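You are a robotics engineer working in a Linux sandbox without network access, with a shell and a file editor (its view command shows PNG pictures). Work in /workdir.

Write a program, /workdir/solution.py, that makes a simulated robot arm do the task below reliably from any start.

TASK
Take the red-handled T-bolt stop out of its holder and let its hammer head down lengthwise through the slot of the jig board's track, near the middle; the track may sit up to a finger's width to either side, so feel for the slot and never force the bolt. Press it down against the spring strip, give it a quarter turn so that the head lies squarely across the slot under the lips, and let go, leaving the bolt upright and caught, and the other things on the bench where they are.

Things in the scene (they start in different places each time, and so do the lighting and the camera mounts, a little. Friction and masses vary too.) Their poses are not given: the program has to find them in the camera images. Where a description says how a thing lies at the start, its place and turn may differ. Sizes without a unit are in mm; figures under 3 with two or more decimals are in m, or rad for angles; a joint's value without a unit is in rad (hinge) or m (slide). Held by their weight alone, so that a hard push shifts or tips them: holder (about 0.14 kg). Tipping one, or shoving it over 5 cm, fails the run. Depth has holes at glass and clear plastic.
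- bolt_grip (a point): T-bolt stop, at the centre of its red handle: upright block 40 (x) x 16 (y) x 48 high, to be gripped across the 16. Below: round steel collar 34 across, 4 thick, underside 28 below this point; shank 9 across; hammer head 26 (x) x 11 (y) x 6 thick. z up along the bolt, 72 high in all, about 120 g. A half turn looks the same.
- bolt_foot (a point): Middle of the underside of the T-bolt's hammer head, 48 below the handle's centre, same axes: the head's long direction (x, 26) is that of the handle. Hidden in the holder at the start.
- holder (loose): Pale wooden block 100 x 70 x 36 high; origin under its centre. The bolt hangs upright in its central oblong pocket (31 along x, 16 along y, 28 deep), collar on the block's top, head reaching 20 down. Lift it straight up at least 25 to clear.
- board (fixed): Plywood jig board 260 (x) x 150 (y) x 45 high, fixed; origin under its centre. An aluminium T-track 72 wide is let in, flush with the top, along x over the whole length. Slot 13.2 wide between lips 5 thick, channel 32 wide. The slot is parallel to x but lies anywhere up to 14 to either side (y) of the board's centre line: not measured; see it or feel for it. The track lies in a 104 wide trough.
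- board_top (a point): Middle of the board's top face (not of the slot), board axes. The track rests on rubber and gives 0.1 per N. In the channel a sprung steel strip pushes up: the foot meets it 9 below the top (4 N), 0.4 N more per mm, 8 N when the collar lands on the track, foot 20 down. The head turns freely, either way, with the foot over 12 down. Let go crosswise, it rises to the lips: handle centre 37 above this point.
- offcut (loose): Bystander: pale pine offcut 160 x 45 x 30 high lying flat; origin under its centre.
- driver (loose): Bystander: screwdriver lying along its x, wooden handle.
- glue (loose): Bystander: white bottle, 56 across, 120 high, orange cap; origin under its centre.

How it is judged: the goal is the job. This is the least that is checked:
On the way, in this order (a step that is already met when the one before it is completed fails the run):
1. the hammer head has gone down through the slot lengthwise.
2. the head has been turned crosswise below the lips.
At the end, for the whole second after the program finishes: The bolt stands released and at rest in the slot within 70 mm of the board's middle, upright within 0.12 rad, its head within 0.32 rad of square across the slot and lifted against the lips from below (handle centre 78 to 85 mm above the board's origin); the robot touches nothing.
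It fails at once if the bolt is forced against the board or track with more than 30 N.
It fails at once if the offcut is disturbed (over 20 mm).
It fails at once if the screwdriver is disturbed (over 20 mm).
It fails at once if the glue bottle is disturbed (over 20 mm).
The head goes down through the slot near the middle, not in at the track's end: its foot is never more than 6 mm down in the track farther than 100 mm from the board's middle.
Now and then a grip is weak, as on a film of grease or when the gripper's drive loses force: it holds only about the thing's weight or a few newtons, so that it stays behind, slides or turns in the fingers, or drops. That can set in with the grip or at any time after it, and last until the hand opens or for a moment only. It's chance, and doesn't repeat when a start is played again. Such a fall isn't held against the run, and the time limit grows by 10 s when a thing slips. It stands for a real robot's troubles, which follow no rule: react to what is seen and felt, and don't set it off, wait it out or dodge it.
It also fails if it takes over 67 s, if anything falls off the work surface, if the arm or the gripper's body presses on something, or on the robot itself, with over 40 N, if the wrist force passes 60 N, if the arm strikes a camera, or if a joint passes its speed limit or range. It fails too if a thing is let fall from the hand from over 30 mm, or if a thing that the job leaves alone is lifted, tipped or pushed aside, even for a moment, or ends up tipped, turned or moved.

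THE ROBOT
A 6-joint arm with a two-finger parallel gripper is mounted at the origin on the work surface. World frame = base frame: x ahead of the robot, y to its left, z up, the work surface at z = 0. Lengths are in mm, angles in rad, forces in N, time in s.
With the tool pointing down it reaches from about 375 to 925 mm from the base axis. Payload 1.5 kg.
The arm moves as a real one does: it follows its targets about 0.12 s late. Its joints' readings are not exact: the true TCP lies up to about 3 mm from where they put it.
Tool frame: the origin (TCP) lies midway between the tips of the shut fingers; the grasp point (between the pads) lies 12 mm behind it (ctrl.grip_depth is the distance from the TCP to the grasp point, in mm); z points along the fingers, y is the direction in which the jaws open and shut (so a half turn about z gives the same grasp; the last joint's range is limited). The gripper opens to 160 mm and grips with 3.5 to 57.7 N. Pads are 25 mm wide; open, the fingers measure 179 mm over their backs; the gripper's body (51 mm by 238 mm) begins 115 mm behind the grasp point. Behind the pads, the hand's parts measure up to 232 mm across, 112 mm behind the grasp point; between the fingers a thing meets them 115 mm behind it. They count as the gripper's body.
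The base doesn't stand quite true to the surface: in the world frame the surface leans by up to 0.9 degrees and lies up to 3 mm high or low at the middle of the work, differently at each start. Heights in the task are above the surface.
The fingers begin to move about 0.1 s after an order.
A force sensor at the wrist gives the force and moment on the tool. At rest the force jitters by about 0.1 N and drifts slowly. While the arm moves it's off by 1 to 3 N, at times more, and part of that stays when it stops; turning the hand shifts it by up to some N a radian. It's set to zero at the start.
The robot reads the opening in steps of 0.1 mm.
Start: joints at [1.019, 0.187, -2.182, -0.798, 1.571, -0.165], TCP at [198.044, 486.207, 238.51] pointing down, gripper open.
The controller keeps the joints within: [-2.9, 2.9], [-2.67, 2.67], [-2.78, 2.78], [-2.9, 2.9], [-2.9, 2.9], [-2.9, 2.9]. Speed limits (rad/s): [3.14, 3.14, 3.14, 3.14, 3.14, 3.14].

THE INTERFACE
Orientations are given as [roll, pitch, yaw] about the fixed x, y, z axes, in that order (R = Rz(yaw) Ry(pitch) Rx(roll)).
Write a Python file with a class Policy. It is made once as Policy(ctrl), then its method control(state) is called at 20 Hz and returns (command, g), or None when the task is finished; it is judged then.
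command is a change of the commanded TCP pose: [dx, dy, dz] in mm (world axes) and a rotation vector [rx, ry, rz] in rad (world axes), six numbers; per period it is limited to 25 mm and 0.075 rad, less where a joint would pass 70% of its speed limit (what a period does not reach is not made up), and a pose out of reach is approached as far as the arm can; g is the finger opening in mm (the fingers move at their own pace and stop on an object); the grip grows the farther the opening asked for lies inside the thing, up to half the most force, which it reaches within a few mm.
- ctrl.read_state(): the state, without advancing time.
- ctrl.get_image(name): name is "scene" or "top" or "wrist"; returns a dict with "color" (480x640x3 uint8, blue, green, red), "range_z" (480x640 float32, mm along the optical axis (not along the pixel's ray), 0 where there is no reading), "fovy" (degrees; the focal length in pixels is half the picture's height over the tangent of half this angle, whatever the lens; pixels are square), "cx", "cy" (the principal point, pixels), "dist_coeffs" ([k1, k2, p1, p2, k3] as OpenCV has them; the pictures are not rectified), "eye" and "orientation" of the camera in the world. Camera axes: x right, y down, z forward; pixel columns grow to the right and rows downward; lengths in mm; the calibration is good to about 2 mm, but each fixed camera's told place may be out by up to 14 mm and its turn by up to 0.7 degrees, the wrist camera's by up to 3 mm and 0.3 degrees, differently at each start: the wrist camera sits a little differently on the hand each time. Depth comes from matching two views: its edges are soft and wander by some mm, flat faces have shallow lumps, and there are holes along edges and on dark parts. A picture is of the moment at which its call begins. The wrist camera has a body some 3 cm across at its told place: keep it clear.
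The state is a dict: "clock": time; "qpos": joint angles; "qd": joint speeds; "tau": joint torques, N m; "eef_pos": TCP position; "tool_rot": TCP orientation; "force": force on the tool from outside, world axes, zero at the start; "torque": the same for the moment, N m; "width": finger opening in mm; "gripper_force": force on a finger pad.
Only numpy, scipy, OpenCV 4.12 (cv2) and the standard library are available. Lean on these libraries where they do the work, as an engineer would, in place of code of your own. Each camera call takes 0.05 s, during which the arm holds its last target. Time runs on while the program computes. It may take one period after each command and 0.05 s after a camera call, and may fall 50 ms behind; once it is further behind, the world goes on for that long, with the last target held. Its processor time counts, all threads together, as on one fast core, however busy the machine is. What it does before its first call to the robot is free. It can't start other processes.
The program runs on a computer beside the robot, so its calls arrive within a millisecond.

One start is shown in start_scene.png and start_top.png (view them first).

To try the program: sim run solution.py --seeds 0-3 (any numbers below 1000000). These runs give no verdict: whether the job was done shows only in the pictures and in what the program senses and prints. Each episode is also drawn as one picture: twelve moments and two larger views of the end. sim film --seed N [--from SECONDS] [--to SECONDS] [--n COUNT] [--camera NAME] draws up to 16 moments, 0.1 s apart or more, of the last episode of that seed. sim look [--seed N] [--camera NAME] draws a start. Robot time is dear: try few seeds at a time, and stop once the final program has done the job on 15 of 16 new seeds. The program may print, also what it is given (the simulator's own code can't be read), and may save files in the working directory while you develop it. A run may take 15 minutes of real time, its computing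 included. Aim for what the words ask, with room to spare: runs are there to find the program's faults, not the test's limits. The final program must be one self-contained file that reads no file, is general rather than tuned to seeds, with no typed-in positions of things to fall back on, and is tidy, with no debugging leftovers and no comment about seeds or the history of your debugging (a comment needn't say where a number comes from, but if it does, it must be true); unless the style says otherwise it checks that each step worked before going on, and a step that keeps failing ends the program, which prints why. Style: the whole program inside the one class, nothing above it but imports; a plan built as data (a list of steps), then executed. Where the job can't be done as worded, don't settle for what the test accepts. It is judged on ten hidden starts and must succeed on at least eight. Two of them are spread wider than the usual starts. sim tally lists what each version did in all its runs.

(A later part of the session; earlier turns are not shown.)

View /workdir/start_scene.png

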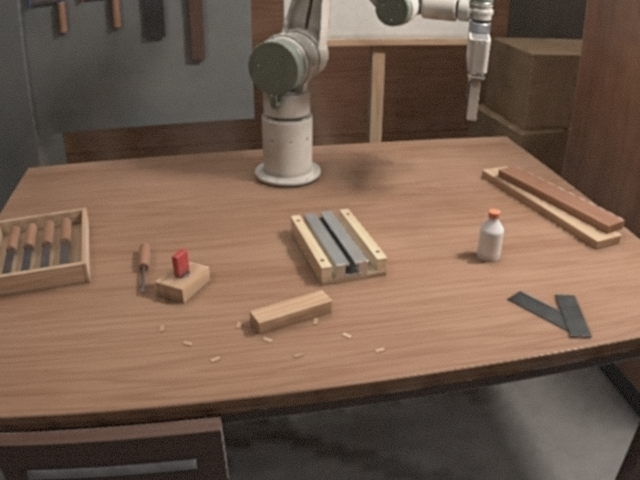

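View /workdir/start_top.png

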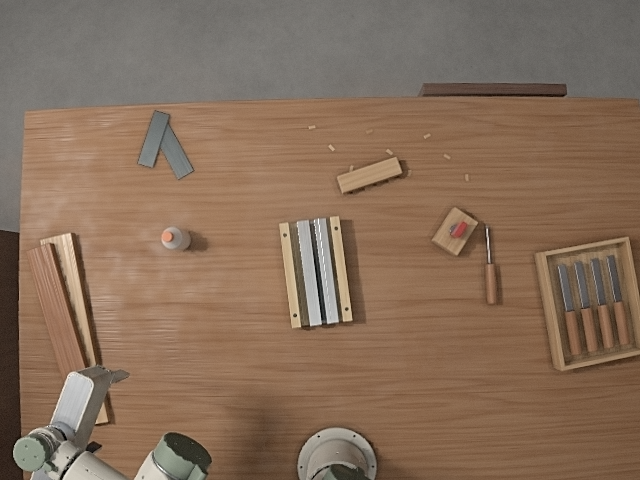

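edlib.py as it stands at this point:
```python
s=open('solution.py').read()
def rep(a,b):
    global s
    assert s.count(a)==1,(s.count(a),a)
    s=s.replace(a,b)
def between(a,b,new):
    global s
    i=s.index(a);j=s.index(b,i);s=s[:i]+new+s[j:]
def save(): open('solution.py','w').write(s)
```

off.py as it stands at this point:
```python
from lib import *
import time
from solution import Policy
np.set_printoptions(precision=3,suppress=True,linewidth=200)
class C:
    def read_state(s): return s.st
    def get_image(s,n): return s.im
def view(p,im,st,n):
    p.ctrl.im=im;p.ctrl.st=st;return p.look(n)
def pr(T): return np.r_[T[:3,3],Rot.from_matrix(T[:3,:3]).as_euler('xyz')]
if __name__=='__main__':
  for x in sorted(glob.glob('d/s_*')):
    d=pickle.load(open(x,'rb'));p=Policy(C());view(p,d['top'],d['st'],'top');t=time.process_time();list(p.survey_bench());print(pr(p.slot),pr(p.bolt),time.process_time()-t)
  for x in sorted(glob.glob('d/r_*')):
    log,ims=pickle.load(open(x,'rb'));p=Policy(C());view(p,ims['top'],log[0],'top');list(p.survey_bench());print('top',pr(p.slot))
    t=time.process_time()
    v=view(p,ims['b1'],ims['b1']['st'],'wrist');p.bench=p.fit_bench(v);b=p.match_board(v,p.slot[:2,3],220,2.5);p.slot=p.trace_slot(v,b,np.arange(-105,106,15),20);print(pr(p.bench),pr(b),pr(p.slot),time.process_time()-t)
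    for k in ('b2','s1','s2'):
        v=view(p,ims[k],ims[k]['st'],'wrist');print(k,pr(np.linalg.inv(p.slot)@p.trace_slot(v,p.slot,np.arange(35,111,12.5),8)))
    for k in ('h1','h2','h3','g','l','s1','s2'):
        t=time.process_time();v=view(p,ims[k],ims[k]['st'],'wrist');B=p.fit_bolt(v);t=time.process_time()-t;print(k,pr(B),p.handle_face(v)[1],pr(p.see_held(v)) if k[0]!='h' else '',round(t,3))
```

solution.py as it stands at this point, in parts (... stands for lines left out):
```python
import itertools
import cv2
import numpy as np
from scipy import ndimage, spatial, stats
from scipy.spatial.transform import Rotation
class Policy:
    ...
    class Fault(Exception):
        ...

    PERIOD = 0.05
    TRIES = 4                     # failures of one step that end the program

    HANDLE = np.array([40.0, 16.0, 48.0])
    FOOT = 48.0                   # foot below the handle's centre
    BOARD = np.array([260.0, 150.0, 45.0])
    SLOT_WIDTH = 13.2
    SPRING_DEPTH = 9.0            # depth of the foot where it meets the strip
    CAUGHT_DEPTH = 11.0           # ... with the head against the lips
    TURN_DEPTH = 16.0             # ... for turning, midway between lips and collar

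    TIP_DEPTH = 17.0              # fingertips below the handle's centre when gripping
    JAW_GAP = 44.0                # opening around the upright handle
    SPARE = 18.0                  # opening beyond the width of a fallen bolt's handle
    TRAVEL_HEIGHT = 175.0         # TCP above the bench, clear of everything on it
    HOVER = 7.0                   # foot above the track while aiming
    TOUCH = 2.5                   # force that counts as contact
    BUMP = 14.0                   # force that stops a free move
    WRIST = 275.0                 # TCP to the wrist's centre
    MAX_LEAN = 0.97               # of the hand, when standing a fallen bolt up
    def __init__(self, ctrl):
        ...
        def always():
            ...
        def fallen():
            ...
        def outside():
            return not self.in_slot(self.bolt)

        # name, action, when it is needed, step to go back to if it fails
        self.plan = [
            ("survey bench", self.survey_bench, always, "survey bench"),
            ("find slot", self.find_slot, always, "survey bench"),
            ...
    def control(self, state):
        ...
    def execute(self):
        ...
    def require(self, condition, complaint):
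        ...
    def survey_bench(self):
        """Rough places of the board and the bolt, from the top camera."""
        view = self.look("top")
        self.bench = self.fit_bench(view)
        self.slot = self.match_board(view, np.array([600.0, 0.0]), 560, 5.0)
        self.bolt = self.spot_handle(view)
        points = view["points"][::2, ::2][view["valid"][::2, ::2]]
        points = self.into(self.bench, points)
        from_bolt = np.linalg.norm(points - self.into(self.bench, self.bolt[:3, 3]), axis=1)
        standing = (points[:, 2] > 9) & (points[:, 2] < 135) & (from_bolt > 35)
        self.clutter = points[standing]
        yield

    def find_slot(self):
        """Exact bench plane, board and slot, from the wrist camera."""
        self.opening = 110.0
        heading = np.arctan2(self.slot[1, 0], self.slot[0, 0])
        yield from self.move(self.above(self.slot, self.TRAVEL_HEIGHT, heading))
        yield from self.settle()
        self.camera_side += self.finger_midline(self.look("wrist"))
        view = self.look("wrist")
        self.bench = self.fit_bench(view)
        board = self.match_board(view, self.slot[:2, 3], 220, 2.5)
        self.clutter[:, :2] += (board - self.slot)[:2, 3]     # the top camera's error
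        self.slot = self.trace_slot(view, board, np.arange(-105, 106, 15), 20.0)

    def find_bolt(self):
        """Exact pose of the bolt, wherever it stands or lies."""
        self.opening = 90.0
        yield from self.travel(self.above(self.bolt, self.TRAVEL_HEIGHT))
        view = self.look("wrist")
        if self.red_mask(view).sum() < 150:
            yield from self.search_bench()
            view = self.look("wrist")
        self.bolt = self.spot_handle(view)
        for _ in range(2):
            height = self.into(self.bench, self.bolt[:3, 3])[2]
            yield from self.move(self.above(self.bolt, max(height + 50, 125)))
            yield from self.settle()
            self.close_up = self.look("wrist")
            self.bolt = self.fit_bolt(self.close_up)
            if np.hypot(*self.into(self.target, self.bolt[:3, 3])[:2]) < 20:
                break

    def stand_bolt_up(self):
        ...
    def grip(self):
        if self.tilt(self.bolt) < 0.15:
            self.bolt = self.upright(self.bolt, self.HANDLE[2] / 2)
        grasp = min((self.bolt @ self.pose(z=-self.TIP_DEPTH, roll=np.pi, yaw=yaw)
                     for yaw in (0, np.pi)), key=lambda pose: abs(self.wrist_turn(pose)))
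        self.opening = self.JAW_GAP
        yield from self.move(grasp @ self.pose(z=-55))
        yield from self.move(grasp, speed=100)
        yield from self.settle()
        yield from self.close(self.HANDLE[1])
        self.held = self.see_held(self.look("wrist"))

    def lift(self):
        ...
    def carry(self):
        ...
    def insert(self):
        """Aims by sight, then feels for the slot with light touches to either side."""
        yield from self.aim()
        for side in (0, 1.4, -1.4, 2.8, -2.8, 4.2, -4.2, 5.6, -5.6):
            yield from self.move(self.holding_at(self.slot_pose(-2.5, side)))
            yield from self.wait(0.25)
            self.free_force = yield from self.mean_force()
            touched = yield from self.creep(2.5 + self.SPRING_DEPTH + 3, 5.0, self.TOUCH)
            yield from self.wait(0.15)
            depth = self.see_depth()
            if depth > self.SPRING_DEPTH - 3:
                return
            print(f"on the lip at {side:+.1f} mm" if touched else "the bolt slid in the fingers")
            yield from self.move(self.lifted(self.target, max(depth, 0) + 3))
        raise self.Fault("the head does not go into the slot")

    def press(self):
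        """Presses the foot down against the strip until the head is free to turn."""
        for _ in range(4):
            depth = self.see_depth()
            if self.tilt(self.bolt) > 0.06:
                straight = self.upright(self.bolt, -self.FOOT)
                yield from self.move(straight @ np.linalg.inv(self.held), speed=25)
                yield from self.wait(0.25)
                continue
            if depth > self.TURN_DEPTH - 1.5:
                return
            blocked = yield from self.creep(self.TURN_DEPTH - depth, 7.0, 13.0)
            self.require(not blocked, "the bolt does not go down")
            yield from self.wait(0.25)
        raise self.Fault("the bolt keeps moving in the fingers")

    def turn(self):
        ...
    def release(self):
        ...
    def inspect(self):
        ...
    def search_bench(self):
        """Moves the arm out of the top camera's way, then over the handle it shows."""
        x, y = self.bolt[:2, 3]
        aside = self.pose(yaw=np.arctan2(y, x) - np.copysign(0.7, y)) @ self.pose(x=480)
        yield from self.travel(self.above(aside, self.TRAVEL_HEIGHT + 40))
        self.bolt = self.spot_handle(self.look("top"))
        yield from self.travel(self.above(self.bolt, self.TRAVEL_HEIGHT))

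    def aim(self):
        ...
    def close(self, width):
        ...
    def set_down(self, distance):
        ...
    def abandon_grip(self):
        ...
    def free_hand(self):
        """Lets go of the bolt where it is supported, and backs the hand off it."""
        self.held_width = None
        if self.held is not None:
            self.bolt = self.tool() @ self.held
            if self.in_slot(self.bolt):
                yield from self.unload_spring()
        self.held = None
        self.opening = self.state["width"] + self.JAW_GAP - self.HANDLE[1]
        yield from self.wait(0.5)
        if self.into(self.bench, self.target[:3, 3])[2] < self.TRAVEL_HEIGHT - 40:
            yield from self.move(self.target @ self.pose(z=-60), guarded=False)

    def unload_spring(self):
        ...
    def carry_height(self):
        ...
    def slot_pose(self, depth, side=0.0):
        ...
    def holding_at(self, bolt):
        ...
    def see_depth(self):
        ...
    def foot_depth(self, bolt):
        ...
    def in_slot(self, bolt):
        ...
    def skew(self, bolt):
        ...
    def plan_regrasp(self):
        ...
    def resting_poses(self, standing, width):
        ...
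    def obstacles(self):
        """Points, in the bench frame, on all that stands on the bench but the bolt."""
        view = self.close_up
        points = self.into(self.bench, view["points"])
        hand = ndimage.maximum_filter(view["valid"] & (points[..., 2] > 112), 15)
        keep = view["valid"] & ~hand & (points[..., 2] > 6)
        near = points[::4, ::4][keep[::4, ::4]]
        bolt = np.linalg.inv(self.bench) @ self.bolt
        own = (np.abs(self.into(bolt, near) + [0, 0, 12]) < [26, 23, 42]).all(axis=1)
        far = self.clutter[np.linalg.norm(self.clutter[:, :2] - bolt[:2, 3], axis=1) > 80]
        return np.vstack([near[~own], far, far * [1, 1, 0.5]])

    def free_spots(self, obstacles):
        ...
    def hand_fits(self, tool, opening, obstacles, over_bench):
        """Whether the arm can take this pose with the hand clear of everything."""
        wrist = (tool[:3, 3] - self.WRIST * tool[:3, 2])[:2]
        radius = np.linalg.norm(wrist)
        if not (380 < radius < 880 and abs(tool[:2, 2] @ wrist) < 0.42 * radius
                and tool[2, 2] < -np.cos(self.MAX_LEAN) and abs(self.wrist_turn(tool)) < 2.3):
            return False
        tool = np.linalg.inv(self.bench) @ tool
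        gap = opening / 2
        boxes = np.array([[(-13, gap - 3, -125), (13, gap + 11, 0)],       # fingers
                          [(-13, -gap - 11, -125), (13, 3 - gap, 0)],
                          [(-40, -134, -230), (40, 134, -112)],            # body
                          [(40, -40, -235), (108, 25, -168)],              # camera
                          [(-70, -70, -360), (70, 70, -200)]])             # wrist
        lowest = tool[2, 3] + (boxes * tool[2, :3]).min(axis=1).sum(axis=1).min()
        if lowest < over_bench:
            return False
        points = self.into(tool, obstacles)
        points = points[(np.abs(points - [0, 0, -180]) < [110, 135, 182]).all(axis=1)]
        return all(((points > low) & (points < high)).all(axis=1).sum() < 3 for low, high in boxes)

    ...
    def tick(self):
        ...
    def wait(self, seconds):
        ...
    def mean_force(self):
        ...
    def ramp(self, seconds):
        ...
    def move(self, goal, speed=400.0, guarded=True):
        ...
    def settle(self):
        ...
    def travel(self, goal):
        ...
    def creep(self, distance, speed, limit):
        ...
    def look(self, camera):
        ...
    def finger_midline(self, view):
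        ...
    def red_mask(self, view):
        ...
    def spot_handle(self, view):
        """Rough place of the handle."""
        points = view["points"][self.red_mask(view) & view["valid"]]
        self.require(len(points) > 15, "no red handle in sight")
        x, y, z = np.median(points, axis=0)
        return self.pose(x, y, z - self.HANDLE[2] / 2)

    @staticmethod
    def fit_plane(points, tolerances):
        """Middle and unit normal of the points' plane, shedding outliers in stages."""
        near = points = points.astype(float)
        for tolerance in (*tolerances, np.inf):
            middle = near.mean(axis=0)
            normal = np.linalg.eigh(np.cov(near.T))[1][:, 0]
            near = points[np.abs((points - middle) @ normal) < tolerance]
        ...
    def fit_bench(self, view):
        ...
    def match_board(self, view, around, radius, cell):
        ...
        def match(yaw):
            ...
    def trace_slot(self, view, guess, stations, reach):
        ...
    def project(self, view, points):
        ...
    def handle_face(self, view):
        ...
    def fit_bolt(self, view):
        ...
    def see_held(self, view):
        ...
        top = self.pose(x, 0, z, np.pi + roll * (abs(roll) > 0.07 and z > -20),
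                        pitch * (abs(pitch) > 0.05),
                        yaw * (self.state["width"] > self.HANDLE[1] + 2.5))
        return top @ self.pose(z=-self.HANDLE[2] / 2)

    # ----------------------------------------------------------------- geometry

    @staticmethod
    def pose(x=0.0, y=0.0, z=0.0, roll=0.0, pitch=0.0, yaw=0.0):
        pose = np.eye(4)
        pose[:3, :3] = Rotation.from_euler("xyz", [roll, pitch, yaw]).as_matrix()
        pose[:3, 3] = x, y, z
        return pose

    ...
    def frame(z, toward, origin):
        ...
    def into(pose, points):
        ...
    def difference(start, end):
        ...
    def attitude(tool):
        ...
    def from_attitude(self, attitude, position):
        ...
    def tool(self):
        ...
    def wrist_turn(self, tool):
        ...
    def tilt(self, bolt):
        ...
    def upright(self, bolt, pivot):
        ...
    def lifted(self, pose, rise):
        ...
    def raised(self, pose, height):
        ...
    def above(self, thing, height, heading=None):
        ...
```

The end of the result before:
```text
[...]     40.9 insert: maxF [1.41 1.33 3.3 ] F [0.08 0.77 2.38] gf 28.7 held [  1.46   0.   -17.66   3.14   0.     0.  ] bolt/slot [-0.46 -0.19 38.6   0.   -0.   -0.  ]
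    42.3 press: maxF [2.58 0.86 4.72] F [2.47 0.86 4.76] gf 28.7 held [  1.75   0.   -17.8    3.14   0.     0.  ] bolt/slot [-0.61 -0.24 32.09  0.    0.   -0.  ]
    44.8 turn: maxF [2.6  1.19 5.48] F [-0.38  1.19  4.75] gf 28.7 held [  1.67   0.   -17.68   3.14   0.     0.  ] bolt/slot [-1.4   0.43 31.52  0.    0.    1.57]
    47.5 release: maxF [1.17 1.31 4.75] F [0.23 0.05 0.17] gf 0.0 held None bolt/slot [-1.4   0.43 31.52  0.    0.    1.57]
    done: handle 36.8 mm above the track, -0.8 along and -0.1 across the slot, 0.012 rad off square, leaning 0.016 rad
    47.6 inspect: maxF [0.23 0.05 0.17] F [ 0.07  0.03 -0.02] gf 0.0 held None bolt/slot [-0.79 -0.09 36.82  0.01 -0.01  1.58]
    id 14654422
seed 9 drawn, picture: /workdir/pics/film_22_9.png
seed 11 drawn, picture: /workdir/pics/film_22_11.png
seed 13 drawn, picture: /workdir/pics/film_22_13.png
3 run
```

```bash
cd /workdir; python3 - <<'E'
from edlib import *
rep("if self.tilt(self.bolt) < 0.15:","if self.tilt(self.bolt) < 0.22:      # within what the narrow top can be misjudged by")
rep("max(height + 50, 125)","max(height + 50, self.TALLEST + 15)")
rep("(points[..., 2] > 112)","(points[..., 2] > self.TALLEST + 5)")
rep("(points[:, 2] < 135) & (from_bolt > 35)","(points[:, 2] < self.TALLEST + 15) & (from_bolt > 35)")
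rep("""    SLOT_WIDTH =""","""    TALLEST = 120.0               # of the things on the bench
    SLOT_WIDTH =""")
rep("(-40, -134, -230)","(-40, -134, -290)")
rep("(40, -40, -235)","(40, -40, -295)")
rep('''("find slot", self.find_slot, always, "survey bench")''','''("find slot", self.find_slot, always, "find slot")''')
rep('''        self.clutter[:, :2] += (board - self.slot)[:2, 3]     # the top camera's error
        self.slot = self.trace_slot(view, board, np.arange(-105, 106, 15), 20.0)
''','''        slot = self.trace_slot(view, board, np.arange(-105, 106, 15), 20.0)
        self.clutter[:, :2] += (board - self.slot)[:2, 3]     # the top camera's error
        self.slot = slot
''')
rep('''self.opening = self.state["width"] + self.JAW_GAP - self.HANDLE[1]''','''self.opening = min(self.state["width"] + self.JAW_GAP - self.HANDLE[1], 110.0)''')
rep('''        self.bolt = self.spot_handle(view)
        points = view''','''        self.bolt = self.spot_from_afar(view)
        points = view''')
rep('''self.spot_handle(self.look("top"))''','''self.spot_from_afar(self.look("top"))''')
rep('''    @staticmethod
    def fit_plane''','''    def spot_from_afar(self, top_view):
        """The handle in the top picture or, if it doesn't show there, in the scene camera's."""
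        return self.spot_handle(top_view if self.red_mask(top_view).any() else self.look("scene"))

    @staticmethod
    def fit_plane''')
rep('''            touched = yield from self.creep(''','''            yield from self.creep(''')
rep('''            print(f"on the lip at {side:+.1f} mm" if touched else "the bolt slid in the fingers")
''','''            print(f"no way in at {side:+.1f} mm from the slot as seen")
''')
save()
E
python3 - <<'E'
from off import *
for x in sorted(glob.glob('d/s_*')):
    d=pickle.load(open(x,'rb'));p=Policy(C());print([pr(p.spot_handle(view(p,d[n],d['st'],n)))[:3] for n in('top','scene')])
E
awk 'length>100' solution.py; wc -l solution.py; sed -n 1,420p solution.py
```

```text
[array([ 547.442, -248.33 ,   52.885]), array([ 553.448, -245.076,   24.318])]
[array([ 469.574, -138.892,   52.72 ]), array([ 454.44 , -133.815,   22.961])]
[array([405.842, -55.233,  39.978]), array([433.131, -75.141,  29.516])]
[array([ 593.638, -153.977,   48.861]), array([ 600.751, -153.879,   62.689])]
            flat = cv2.undistortPoints(pixels.reshape(-1, 1, 2), view["matrix"], view["dist_coeffs"])
841 solution.py
import itertools

import cv2
import numpy as np
from scipy import ndimage, spatial, stats
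from scipy.spatial.transform import Rotation


class Policy:
    """Takes the T-bolt stop from its holder and locks it in the jig board's track.

    Poses are 4x4 matrices; units are mm, rad, N and s. The bolt's frame sits at the
    handle's centre, the slot's frame at the middle of the slot on the track's top.
    Steps are generators that set `target` and `opening` and yield once a period.
    """

    class Fault(Exception):
        """A step did not do what it should."""

    PERIOD = 0.05
    TRIES = 4                     # failures of one step that end the program

    HANDLE = np.array([40.0, 16.0, 48.0])
    FOOT = 48.0                   # foot below the handle's centre
    BOARD = np.array([260.0, 150.0, 45.0])
    TALLEST = 120.0               # of the things on the bench
    SLOT_WIDTH = 13.2
    SPRING_DEPTH = 9.0            # depth of the foot where it meets the strip
    CAUGHT_DEPTH = 11.0           # ... with the head against the lips
    TURN_DEPTH = 16.0             # ... for turning, midway between lips and collar

    TIP_DEPTH = 17.0              # fingertips below the handle's centre when gripping
    JAW_GAP = 44.0                # opening around the upright handle
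    SPARE = 18.0                  # opening beyond the width of a fallen bolt's handle
    TRAVEL_HEIGHT = 175.0         # TCP above the bench, clear of everything on it
    HOVER = 7.0                   # foot above the track while aiming
    TOUCH = 2.5                   # force that counts as contact
    BUMP = 14.0                   # force that stops a free move
    WRIST = 275.0                 # TCP to the wrist's centre
    MAX_LEAN = 0.97               # of the hand, when standing a fallen bolt up

    def __init__(self, ctrl):
        self.ctrl = ctrl
        self.state = None
        self.target = None        # TCP pose wanted
        self.sent = None          # TCP pose commanded so far
        self.opening = 160.0
        self.rays = {}
        self.camera_side = 0.0    # error of the wrist camera's told place, along the jaws
        self.bench = np.eye(4)    # work surface
        self.slot = None
        self.bolt = None          # where it was last seen or left
        self.held = None          # bolt in the tool frame while it is gripped
        self.held_width = None
        self.clutter = None       # points on the things that stand on the bench
        self.close_up = None      # last wrist picture of the bolt at rest
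        self.free_force = None    # force reading with the bolt touching nothing

        def always():
            return True

        def fallen():
            return self.tilt(self.bolt) > 0.3

        def outside():
            return not self.in_slot(self.bolt)

        # name, action, when it is needed, step to go back to if it fails
        self.plan = [
            ("survey bench", self.survey_bench, always, "survey bench"),
            ("find slot", self.find_slot, always, "find slot"),
            ("find bolt", self.find_bolt, always, "find bolt"),
            ("stand bolt up", self.stand_bolt_up, fallen, "find bolt"),
            ("grip", self.grip, always, "find bolt"),
            ("lift", self.lift, outside, "find bolt"),
            ("carry", self.carry, outside, "find bolt"),
            ("insert", self.insert, outside, "find bolt"),
            ("press", self.press, always, "find bolt"),
            ("turn", self.turn, always, "find bolt"),
            ("release", self.release, always, "find bolt"),
            ("inspect", self.inspect, always, "find bolt"),
        ]
        self.job = self.execute()

    # ---------------------------------------------------------------- execution

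    def control(self, state):
        self.state = state
        if self.target is None:
            self.target = self.sent = self.tool()
        try:
            next(self.job)
        except StopIteration:
            return None
        shift, spin = self.difference(self.sent, self.target)
        share = 1 / max(1, np.linalg.norm(shift) / 24, np.linalg.norm(spin) / 0.072)
        self.sent = self.sent.copy()
        self.sent[:3, 3] += share * shift
        self.sent[:3, :3] = Rotation.from_rotvec(share * spin).as_matrix() @ self.sent[:3, :3]
        return share * np.r_[shift, spin], self.opening

    def execute(self):
        names = [step[0] for step in self.plan]
        failures = dict.fromkeys(names, 0)
        index = 0
        while index < len(self.plan):
            name, action, needed, fallback = self.plan[index]
            try:
                if needed():
                    yield from action()
                index += 1
            except self.Fault as fault:
                failures[name] += 1
                print(f"{self.state['clock']:.1f} s: '{name}' failed: {fault}")
                yield from self.abandon_grip()
                if failures[name] == self.TRIES:
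                    print(f"giving up: '{name}' failed {self.TRIES} times")
                    return
                index = names.index(fallback)

    def require(self, condition, complaint):
        if not condition:
            raise self.Fault(complaint)

    # -------------------------------------------------------------------- steps

    def survey_bench(self):
        """Rough places of the board and the bolt, from the top camera."""
        view = self.look("top")
        self.bench = self.fit_bench(view)
        self.slot = self.match_board(view, np.array([600.0, 0.0]), 560, 5.0)
        self.bolt = self.spot_from_afar(view)
        points = view["points"][::2, ::2][view["valid"][::2, ::2]]
        points = self.into(self.bench, points)
        from_bolt = np.linalg.norm(points - self.into(self.bench, self.bolt[:3, 3]), axis=1)
        standing = (points[:, 2] > 9) & (points[:, 2] < self.TALLEST + 15) & (from_bolt > 35)
        self.clutter = points[standing]
        yield

    def find_slot(self):
        """Exact bench plane, board and slot, from the wrist camera."""
        self.opening = 110.0
        heading = np.arctan2(self.slot[1, 0], self.slot[0, 0])
        yield from self.move(self.above(self.slot, self.TRAVEL_HEIGHT, heading))
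        yield from self.settle()
        self.camera_side += self.finger_midline(self.look("wrist"))
        view = self.look("wrist")
        self.bench = self.fit_bench(view)
        board = self.match_board(view, self.slot[:2, 3], 220, 2.5)
        slot = self.trace_slot(view, board, np.arange(-105, 106, 15), 20.0)
        self.clutter[:, :2] += (board - self.slot)[:2, 3]     # the top camera's error
        self.slot = slot

    def find_bolt(self):
        """Exact pose of the bolt, wherever it stands or lies."""
        self.opening = 90.0
        yield from self.travel(self.above(self.bolt, self.TRAVEL_HEIGHT))
        view = self.look("wrist")
        if self.red_mask(view).sum() < 150:
            yield from self.search_bench()
            view = self.look("wrist")
        self.bolt = self.spot_handle(view)
        for _ in range(2):
            height = self.into(self.bench, self.bolt[:3, 3])[2]
            yield from self.move(self.above(self.bolt, max(height + 50, self.TALLEST + 15)))
            yield from self.settle()
            self.close_up = self.look("wrist")
            self.bolt = self.fit_bolt(self.close_up)
            if np.hypot(*self.into(self.target, self.bolt[:3, 3])[:2]) < 20:
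                break

    def stand_bolt_up(self):
        """Stands a fallen bolt on its foot, laying it down turned first if need be."""
        for _ in range(3):
            grasp, width, rest = self.plan_regrasp()
            self.opening = width + self.SPARE
            start = grasp @ self.pose(z=-45)
            yield from self.travel(self.raised(start, self.TRAVEL_HEIGHT))
            yield from self.move(start)
            yield from self.move(grasp, speed=80)
            yield from self.close(width)
            yield from self.move(self.raised(grasp, self.TRAVEL_HEIGHT))
            place = rest @ np.linalg.inv(self.held)
            yield from self.move(self.raised(place, self.TRAVEL_HEIGHT))
            yield from self.move(self.lifted(place, 9))
            yield from self.set_down(16)
            yield from self.free_hand()
            yield from self.find_bolt()
            if self.tilt(self.bolt) < 0.3:
                return
        raise self.Fault("the bolt will not stay upright")

    def grip(self):
        if self.tilt(self.bolt) < 0.22:      # within what the narrow top can be misjudged by
            self.bolt = self.upright(self.bolt, self.HANDLE[2] / 2)
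        grasp = min((self.bolt @ self.pose(z=-self.TIP_DEPTH, roll=np.pi, yaw=yaw)
                     for yaw in (0, np.pi)), key=lambda pose: abs(self.wrist_turn(pose)))
        self.opening = self.JAW_GAP
        yield from self.move(grasp @ self.pose(z=-55))
        yield from self.move(grasp, speed=100)
        yield from self.settle()
        yield from self.close(self.HANDLE[1])
        self.held = self.see_held(self.look("wrist"))

    def lift(self):
        """Lifts a little, sees that the bolt came along, then lifts it clear."""
        start, before = self.target, self.held
        yield from self.move(self.lifted(start, 10))
        yield from self.wait(0.15)
        self.held = self.see_held(self.look("wrist"))
        shift, spin = self.difference(before, self.held)
        if abs(shift[2]) > 2.5 or np.linalg.norm(spin) > 0.1:
            yield from self.move(self.lifted(start, max(shift[2], 0)))
            self.held = None
            raise self.Fault("the bolt slid in the fingers")
        yield from self.move(self.raised(self.target, self.carry_height()))

    def carry(self):
        over = self.holding_at(self.slot_pose(-self.HOVER))
        yield from self.move(self.raised(over, self.carry_height()))
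        yield from self.wait(0.15)
        self.held = self.see_held(self.look("wrist"))
        self.bolt = self.tool() @ self.held

    def insert(self):
        """Aims by sight, then feels for the slot with light touches to either side."""
        yield from self.aim()
        for side in (0, 1.4, -1.4, 2.8, -2.8, 4.2, -4.2, 5.6, -5.6):
            yield from self.move(self.holding_at(self.slot_pose(-2.5, side)))
            yield from self.wait(0.25)
            self.free_force = yield from self.mean_force()
            yield from self.creep(2.5 + self.SPRING_DEPTH + 3, 5.0, self.TOUCH)
            yield from self.wait(0.15)
            depth = self.see_depth()
            if depth > self.SPRING_DEPTH - 3:
                return
            print(f"no way in at {side:+.1f} mm from the slot as seen")
            yield from self.move(self.lifted(self.target, max(depth, 0) + 3))
        raise self.Fault("the head does not go into the slot")

    def press(self):
        """Presses the foot down against the strip until the head is free to turn."""
        for _ in range(4):
            depth = self.see_depth()
            if self.tilt(self.bolt) > 0.06:
                straight = self.upright(self.bolt, -self.FOOT)
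                yield from self.move(straight @ np.linalg.inv(self.held), speed=25)
                yield from self.wait(0.25)
                continue
            if depth > self.TURN_DEPTH - 1.5:
                return
            blocked = yield from self.creep(self.TURN_DEPTH - depth, 7.0, 13.0)
            self.require(not blocked, "the bolt does not go down")
            yield from self.wait(0.25)
        raise self.Fault("the bolt keeps moving in the fingers")

    def turn(self):
        """Turns the head crosswise about the shank, giving way to sideways force."""
        across, start = self.slot[:3, 1], self.target
        pivot = self.upright(start @ self.held, -self.FOOT)
        skew = self.skew(pivot)
        angle = min((-skew, -skew + np.copysign(np.pi, skew)), key=lambda a: (
            abs(a) > 1.8, abs(self.wrist_turn(start) + a)))
        rest = yield from self.mean_force()
        give = 0.0
        for share in self.ramp(0.4 + abs(angle)):
            push = (self.state["force"] - rest) @ across
            give += 0.03 * (push - np.clip(push, -3, 3))
            self.target = pivot @ self.pose(yaw=share * angle) @ np.linalg.inv(pivot) @ start
            self.target[:3, 3] += give * across
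            yield from self.tick()
            self.require(np.linalg.norm(self.state["force"] - rest) < self.BUMP, "the head jams")
        yield from self.wait(0.25)
        depth = self.see_depth()
        self.require(abs(self.skew(self.bolt)) < 0.15 and depth > self.CAUGHT_DEPTH - 1.5,
                     "the head is not crosswise under the lips")

    def release(self):
        yield from self.free_hand()
        yield from self.settle()

    def inspect(self):
        self.bolt = self.fit_bolt(self.look("wrist"))
        x, y, z = self.into(self.slot, self.bolt[:3, 3])
        skew, tilt = self.skew(self.bolt), self.tilt(self.bolt)
        found = (f"handle {z:.1f} mm above the track, {x:.1f} along and {y:.1f} across the slot, "
                 f"{skew:.3f} rad off square, leaning {tilt:.3f} rad")
        self.require(abs(z - self.FOOT + self.CAUGHT_DEPTH) < 3 and abs(x) < 65 and abs(y) < 7
                     and abs(skew) < 0.2 and tilt < 0.12, found)
        print("done:", found)
        yield

    # ----------------------------------------------------------- parts of steps

    def search_bench(self):
        """Moves the arm out of the top camera's way, then over the handle it shows."""
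        x, y = self.bolt[:2, 3]
        aside = self.pose(yaw=np.arctan2(y, x) - np.copysign(0.7, y)) @ self.pose(x=480)
        yield from self.travel(self.above(aside, self.TRAVEL_HEIGHT + 40))
        self.bolt = self.spot_from_afar(self.look("top"))
        yield from self.travel(self.above(self.bolt, self.TRAVEL_HEIGHT))

    def aim(self):
        """Brings the foot over the slot, with bolt and slot seen in the same picture."""
        for _ in range(3):
            yield from self.move(self.holding_at(self.slot_pose(-self.HOVER)))
            yield from self.settle()
            view = self.look("wrist")
            self.held = self.see_held(view)
            if self.slot[:3, 0] @ view["tool"][:3, 0] < 0:     # the camera sees ahead only
                self.slot = self.slot @ self.pose(yaw=np.pi)
            self.slot = self.trace_slot(view, self.slot, np.arange(35, 111, 12.5), 8.0)
            foot = self.into(self.slot, (view["tool"] @ self.held @ self.pose(z=-self.FOOT))[:3, 3])
            if abs(foot[1]) < 1.5 and abs(foot[2] - self.HOVER) < 3:
                return
        raise self.Fault("the bolt keeps moving in the fingers")

    def close(self, width):
        self.opening = 0.0
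        yield from self.wait(0.3)
        for _ in range(20):
            before = self.state["width"]
            yield from self.wait(0.1)
            if before - self.state["width"] < 0.3:
                break
        self.require(abs(self.state["width"] - width) < 3, "the fingers missed the handle")
        self.held, self.held_width = np.linalg.inv(self.tool()) @ self.bolt, width
        self.free_force = self.state["force"]

    def set_down(self, distance):
        """Lowers the bolt until it bears on something."""
        yield from self.wait(0.3)
        self.free_force = yield from self.mean_force()
        yield from self.creep(distance, 6.0, self.TOUCH)

    def abandon_grip(self):
        """After a fault: puts down whatever is still held, and frees the hand."""
        self.held_width = None
        if self.held is not None and not self.in_slot(self.tool() @ self.held):
            foot = self.tool() @ self.held @ self.pose(z=-self.FOOT)
            yield from self.set_down(max(self.into(self.bench, foot[:3, 3])[2], 0) + 5)
        yield from self.free_hand()

    def free_hand(self):
        """Lets go of the bolt where it is supported, and backs the hand off it."""
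        self.held_width = None
        if self.held is not None:
            self.bolt = self.tool() @ self.held
            if self.in_slot(self.bolt):
                yield from self.unload_spring()
        self.held = None
        self.opening = min(self.state["width"] + self.JAW_GAP - self.HANDLE[1], 110.0)
        yield from self.wait(0.5)
        if self.into(self.bench, self.target[:3, 3])[2] < self.TRAVEL_HEIGHT - 40:
            yield from self.move(self.target @ self.pose(z=-60), guarded=False)

    def unload_spring(self):
        """Eases the bolt up, so that the strip does not flick it when it is let go."""
        depth = self.foot_depth(self.bolt)
        rise = max(depth - self.CAUGHT_DEPTH - 0.5, 0)
        yield from self.move(self.lifted(self.target, rise), speed=15, guarded=False)
        if abs(self.skew(self.bolt)) > 1.3 and depth > self.SPRING_DEPTH:
            yield from self.creep(self.SPRING_DEPTH - depth + rise, 4.0, self.TOUCH)
        yield from self.wait(0.15)

    def carry_height(self):
        """TCP height at which the foot passes well over all on the way to the slot."""
        way = self.into(self.bench, np.linspace(self.target[:3, 3], self.slot[:3, 3], 15))
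        beside = spatial.cKDTree(way[:, :2]).query(self.clutter[:, :2])[0] < 55
        highest = np.sort(np.r_[self.clutter[beside, 2], np.full(3, self.BOARD[2])])[-3]
        return highest + 33 + (self.held @ self.pose(z=-self.FOOT))[2, 3]

    def slot_pose(self, depth, side=0.0):
        """Bolt lengthwise in the middle of the slot with its foot `depth` down."""
        return self.slot @ self.pose(y=side, z=self.FOOT - depth)

    def holding_at(self, bolt):
        """Tool pose that puts the held bolt at `bolt`, or a half turn from it."""
        return min((bolt @ self.pose(yaw=yaw) @ np.linalg.inv(self.held) for yaw in (0, np.pi)),
                   key=lambda pose: abs(self.wrist_turn(pose)))

    def see_depth(self):
        view = self.look("wrist")
        self.held = self.see_held(view)
        self.bolt = view["tool"] @ self.held
        return self.foot_depth(self.bolt)

    def foot_depth(self, bolt):
        return -self.into(self.slot, (bolt @ self.pose(z=-self.FOOT))[:3, 3])[2]

    def in_slot(self, bolt):
        x, y, z = self.into(self.slot, (bolt @ self.pose(z=-self.FOOT))[:3, 3])
        return abs(x) < 60 and abs(y) < 10 and -23 < z < -4 and self.tilt(bolt) < 0.3

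    def skew(self, bolt):
        """Angle by which the head is off square across the slot."""
        x, y, _ = self.slot[:3, :3].T @ bolt[:3, 0]
        return np.arctan2(y, x) % np.pi - np.pi / 2

    # ---------------------------------------------------- regrasping after a fall

    def plan_regrasp(self):
        """A grasp on the fallen bolt, its width, and the pose to leave the bolt in.

        The hand leans one way to pick the bolt up and the other way to stand it. Where
        it can't, the bolt is laid down pointing across the arm's direction, where it can.
        """
        obstacles = self.obstacles()
        heading = self.attitude(self.target)[2]
        grasps = []
        for quarter, angle, depth in itertools.product(
                range(4), np.radians(np.arange(-175, 181, 5)), (9, 4, 0, -3)):
            width = self.HANDLE[1 - quarter % 2]
            if width == self.HANDLE[1] and abs(angle) > 2:
                continue          # the collar is in the fingers' way
            hold = self.pose(0, 0, -6, np.pi, angle, quarter * np.pi / 2) @ self.pose(z=depth)
            attitude = self.attitude(self.bolt @ hold)
            lean = np.linalg.norm(attitude[:2])
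            if lean < self.MAX_LEAN:
                stands = abs(angle) < self.MAX_LEAN
```

```bash
cd /workdir; python3 - <<'E'
from edlib import *
rep('''            flat = cv2.undistortPoints(pixels.reshape(-1, 1, 2), view["matrix"], view["dist_coeffs"])
''','''            flat = cv2.undistortPoints(pixels.reshape(-1, 1, 2), view["matrix"],
                                       view["dist_coeffs"])
''')
rep('''        The hand leans one way to pick the bolt up and the other way to stand it. Where
        it can't, the bolt is laid down pointing across the arm's direction, where it can.
''','''        The hand leans one way to pick the bolt up and the other way to stand it. If there
        is no room to lean, the bolt is first laid on open bench, across the arm's direction.
''')
save()
E
sim run solution.py --seeds 100-103; sim run solution.py --seeds 104-107
```

```text
seed 100: ran (24.8 s, 0.2 s of it while the program computed)
  peaks (forces smoothed over 0.04 s; joint_speed as a share of its limit): {'wrist_N': 4.24, 'joint_speed': 0.46}
  printed:
    done: handle 36.5 mm above the track, -0.7 along and 1.0 across the slot, 0.018 rad off square, leaning 0.006 rad
seed 101: ran (24.98 s, 0.18 s of it while the program computed)
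  peaks (forces smoothed over 0.04 s; joint_speed as a share of its limit): {'wrist_N': 5.03, 'joint_speed': 0.46}
  printed:
    done: handle 37.0 mm above the track, 0.6 along and -0.6 across the slot, -0.002 rad off square, leaning 0.027 rad
seed 102: ran (25.88 s, 0.23 s of it while the program computed)
  peaks (forces smoothed over 0.04 s; joint_speed as a share of its limit): {'wrist_N': 4.86, 'joint_speed': 0.46}
  printed:
    done: handle 36.7 mm above the track, 0.1 along and 0.5 across the slot, 0.015 rad off square, leaning 0.009 rad
seed 103: ran (23.76 s, 0.21 s of it while the program computed)
  peaks (forces smoothed over 0.04 s; joint_speed as a share of its limit): {'wrist_N': 4.81, 'joint_speed': 0.46}
  printed:
    done: handle 36.8 mm above the track, -1.6 along and 0.9 across the slot, 0.018 rad off square, leaning 0.014 rad
seed 100 drawn, picture: /workdir/pics/film_26_100.png
seed 101 drawn, picture: /workdir/pics/film_26_101.png
seed 102 drawn, picture: /workdir/pics/film_26_102.png
seed 103 drawn, picture: /workdir/pics/film_26_103.png
4 run
seed 104: ran (29.34 s, 0.24 s of it while the program computed)
  peaks (forces smoothed over 0.04 s; joint_speed as a share of its limit): {'wrist_N': 4.47, 'joint_speed': 0.54}
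  printed:
    9.7 s: 'lift' failed: the bolt slid in the fingers
    done: handle 36.8 mm above the track, 1.2 along and -0.5 across the slot, 0.011 rad off square, leaning 0.011 rad
seed 105: ran (24.89 s, 0.29 s of it while the program computed)
  peaks (forces smoothed over 0.04 s; joint_speed as a share of its limit): {'wrist_N': 5.03, 'joint_speed': 0.46}
  printed:
    done: handle 36.7 mm above the track, -0.5 along and 0.7 across the slot, 0.024 rad off square, leaning 0.006 rad
seed 106: ran (24.48 s, 0.28 s of it while the program computed)
  peaks (forces smoothed over 0.04 s; joint_speed as a share of its limit): {'wrist_N': 5.06, 'joint_speed': 0.46}
  printed:
    done: handle 36.9 mm above the track, -0.7 along and 1.4 across the slot, -0.004 rad off square, leaning 0.012 rad
seed 107: ran (25.22 s, 0.27 s of it while the program computed)
  peaks (forces smoothed over 0.04 s; joint_speed as a share of its limit): {'wrist_N': 4.76, 'joint_speed': 0.46}
  printed:
    done: handle 36.6 mm above the track, -0.0 along and 0.6 across the slot, 0.020 rad off square, leaning 0.022 rad
seed 104 drawn, picture: /workdir/pics/film_30_104.png
seed 105 drawn, picture: /workdir/pics/film_30_105.png
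seed 106 drawn, picture: /workdir/pics/film_30_106.png
seed 107 drawn, picture: /workdir/pics/film_30_107.png
4 run
```

```bash
cd /workdir; sim run solution.py --seeds 108-111; sim run solution.py --seeds 112-115
```

```text
seed 108: ran (30.24 s, 0.24 s of it while the program computed)
  peaks (forces smoothed over 0.04 s; joint_speed as a share of its limit): {'wrist_N': 4.85, 'joint_speed': 0.46}
  printed:
    10.0 s: 'lift' failed: the bolt slid in the fingers
    done: handle 36.7 mm above the track, -0.2 along and 0.7 across the slot, 0.003 rad off square, leaning 0.015 rad
seed 109: ran (25.66 s, 0.26 s of it while the program computed)
  peaks (forces smoothed over 0.04 s; joint_speed as a share of its limit): {'wrist_N': 4.95, 'joint_speed': 0.46}
  printed:
    done: handle 36.7 mm above the track, 0.0 along and -0.2 across the slot, 0.003 rad off square, leaning 0.013 rad
seed 110: ran (32.56 s, 0.26 s of it while the program computed)
  peaks (forces smoothed over 0.04 s; joint_speed as a share of its limit): {'wrist_N': 4.94, 'joint_speed': 0.46}
  printed:
    10.4 s: 'lift' failed: the bolt slid in the fingers
    done: handle 36.7 mm above the track, -0.9 along and -0.2 across the slot, 0.016 rad off square, leaning 0.007 rad
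seed 111: ran (24.22 s, 0.23 s of it while the program computed)
  peaks (forces smoothed over 0.04 s; joint_speed as a share of its limit): {'wrist_N': 4.42, 'joint_speed': 0.46}
  printed:
    done: handle 36.8 mm above the track, -0.3 along and 0.9 across the slot, 0.015 rad off square, leaning 0.018 rad
seed 108 drawn, picture: /workdir/pics/film_34_108.png
seed 109 drawn, picture: /workdir/pics/film_34_109.png
seed 110 drawn, picture: /workdir/pics/film_34_110.png
seed 111 drawn, picture: /workdir/pics/film_34_111.png
4 run
seed 112: ran (23.09 s, 0.19 s of it while the program computed)
  peaks (forces smoothed over 0.04 s; joint_speed as a share of its limit): {'wrist_N': 4.99, 'joint_speed': 0.46}
  printed:
    done: handle 36.6 mm above the track, -0.5 along and 0.2 across the slot, 0.032 rad off square, leaning 0.012 rad
seed 113: ran (24.71 s, 0.21 s of it while the program computed)
  peaks (forces smoothed over 0.04 s; joint_speed as a share of its limit): {'wrist_N': 7.38, 'joint_speed': 0.46}
  printed:
    done: handle 36.9 mm above the track, 1.9 along and 1.5 across the slot, -0.045 rad off square, leaning 0.008 rad
seed 114: ran (23.76 s, 0.21 s of it while the program computed)
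  peaks (forces smoothed over 0.04 s; joint_speed as a share of its limit): {'wrist_N': 5.08, 'joint_speed': 0.59}
  printed:
    done: handle 36.7 mm above the track, -0.4 along and 0.4 across the slot, 0.010 rad off square, leaning 0.010 rad
seed 115: ran (25.12 s, 0.22 s of it while the program computed)
  peaks (forces smoothed over 0.04 s; joint_speed as a share of its limit): {'wrist_N': 4.57, 'joint_speed': 0.46}
  printed:
    done: handle 36.8 mm above the track, -0.6 along and 0.5 across the slot, 0.036 rad off square, leaning 0.019 rad
seed 112 drawn, picture: /workdir/pics/film_38_112.png
seed 113 drawn, picture: /workdir/pics/film_38_113.png
seed 114 drawn, picture: /workdir/pics/film_38_114.png
seed 115 drawn, picture: /workdir/pics/film_38_115.png
4 run
```

```bash
cd /workdir; python3 - <<'E'
import cv2,glob,numpy as np
t=[]
for s in range(100,116):
    im=cv2.imread(glob.glob(f'pics/film_*_{s}.png')[0])
    a=cv2.resize(im[675:,:600],(300,225));t.append(np.hstack([a,im[:225,:300],im[450:675,900:]]))
cv2.imwrite('m.png',np.vstack([np.hstack(t[i:i+2]) for i in range(0,16,2)]))
E
sim tally; grep -n -i -e seed -e todo -e pickle -e 'open(' solution.py
```

View /workdir/m.png

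```text
version 1, p0.py: 4 runs, on seeds 0-3; peak wrist force 0 N, highest fall 0 mm, largest shift of a thing to be left alone 0 mm
version 2, p1.py: 2 runs, on seeds 0-1; peak wrist force 3 N, highest fall 0 mm, largest shift of a thing to be left alone 2 mm
version 3, dev.py: 3 runs, on seeds 0-2; peak wrist force 6 N, highest fall 0 mm, largest shift of a thing to be left alone 2 mm
version 4, drop.py: 3 runs, on seeds 3-5; peak wrist force 11 N, highest fall 76 mm, largest shift of a thing to be left alone 1 mm
version 5, drop.py: 1 runs, on seeds 6; peak wrist force 10 N, highest fall 86 mm, largest shift of a thing to be left alone 0 mm
version 6, drop.py: 2 runs, on seeds 7-8; peak wrist force 5 N, highest fall 29 mm, largest shift of a thing to be left alone 1 mm
version 7, drop.py: 4 runs, on seeds 9-12; peak wrist force 6 N, highest fall 22 mm, largest shift of a thing to be left alone 2 mm
version 8, drop.py: 3 runs, on seeds 9,11,13; peak wrist force 6 N, highest fall 48 mm, largest shift of a thing to be left alone 2 mm
version 9, solution.py as it stands: 16 runs, on seeds 100-115; peak wrist force 7 N, highest fall 0 mm, largest shift of a thing to be left alone 3 mm
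```

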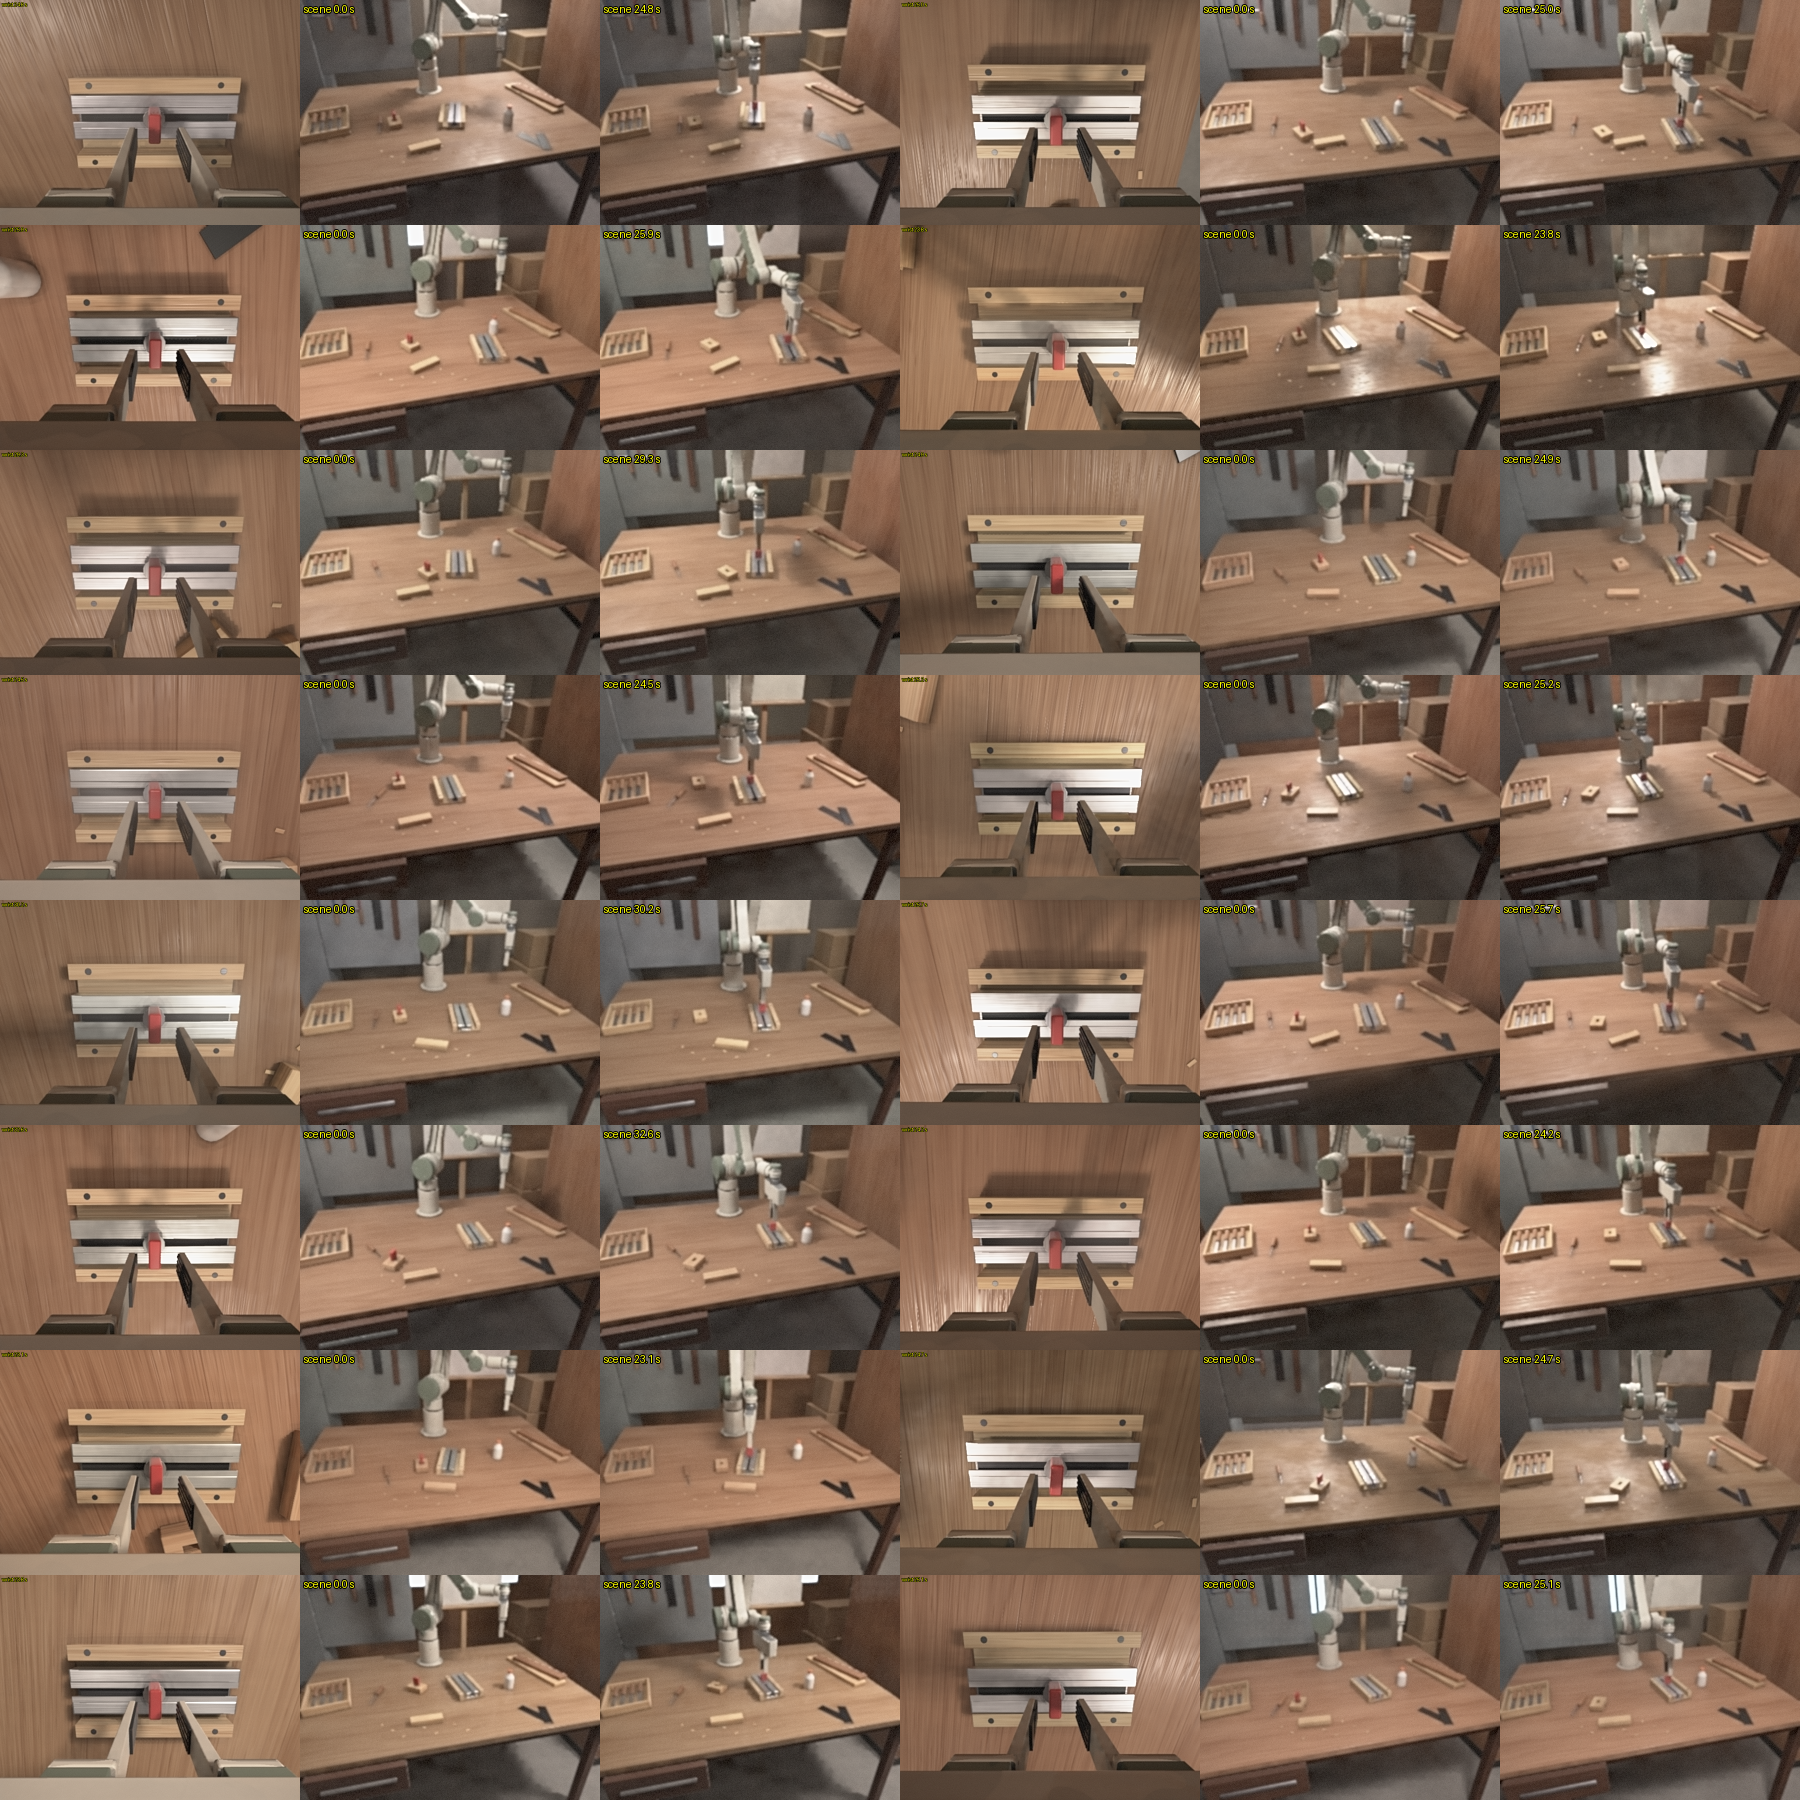

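```bash
cd /workdir; python3 - <<'E'
import cv2,glob,numpy as np
for s in range(100,116):
    im=cv2.imread(glob.glob(f'pics/film_*_{s}.png')[0]);r=[]
    for c in (im[675:,:600],im[790:,600:]):
        h,sa,v=cv2.split(cv2.cvtColor(np.float32(cv2.GaussianBlur(c,(3,3),0))/255,cv2.COLOR_BGR2HSV));h[h>180]-=360
        red=(h<15)&(h>-25)&(sa>.22)&(v>.1);n,l=cv2.connectedComponents(red.astype(np.uint8))
        sc=np.sort(np.r_[0,0,np.bincount(l[red],(14-h)[red],n)])[::-1][:2]
        r.append((np.percentile(h[sa>.25],[3,50]).round(1).tolist(),sc.round().tolist(),int(red.sum())))
    print(s,r)
E
rm -f ed.py t.py a.py col.py
```

```text
100 [([24.5, 25.9], [14844.0, 0.0], 1840), ([24.7, 27.2], [0, 0], 0)]
101 [([24.5, 26.2], [15576.0, 0.0], 1962), ([23.0, 26.3], [582.0, 0.0], 59)]
102 [([21.7, 23.1], [14316.0, 4.0], 1867), ([22.8, 24.2], [1050.0, 0.0], 100)]
103 [([24.9, 26.7], [9312.0, 0.0], 1541), ([25.1, 28.0], [0, 0], 0)]
104 [([23.4, 24.8], [13371.0, 0.0], 1842), ([22.2, 25.9], [0.0, 0.0], 2)]
105 [([24.9, 26.2], [16997.0, 10.0], 1932), ([25.0, 27.6], [576.0, 0.0], 65)]
106 [([21.5, 22.8], [16006.0, 0.0], 1918), ([23.8, 25.3], [0.0, 0.0], 6)]
107 [([24.0, 25.9], [15481.0, 25.0], 1803), ([23.6, 28.1], [0, 0], 0)]
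108 [([25.1, 26.7], [13873.0, 0.0], 1748), ([25.7, 27.7], [0, 0], 0)]
109 [([23.2, 24.8], [17232.0, 1.0], 1945), ([21.7, 25.0], [232.0, 0.0], 20)]
110 [([22.8, 24.0], [15341.0, 0.0], 1870), ([23.2, 25.3], [536.0, 20.0], 70)]
111 [([22.1, 23.3], [15243.0, 0.0], 2064), ([23.5, 24.8], [243.0, 0.0], 23)]
112 [([22.7, 24.0], [15702.0, 0.0], 1932), ([24.2, 25.3], [0, 0], 0)]
113 [([25.9, 27.6], [17058.0, 65.0], 2084), ([25.3, 30.5], [158.0, 0.0], 22)]
114 [([25.2, 26.6], [19143.0, 42.0], 2122), ([24.8, 30.0], [82.0, 0.0], 17)]
115 [([22.0, 23.4], [15200.0, 4.0], 1723), ([23.8, 24.9], [330.0, 0.0], 44)]
```

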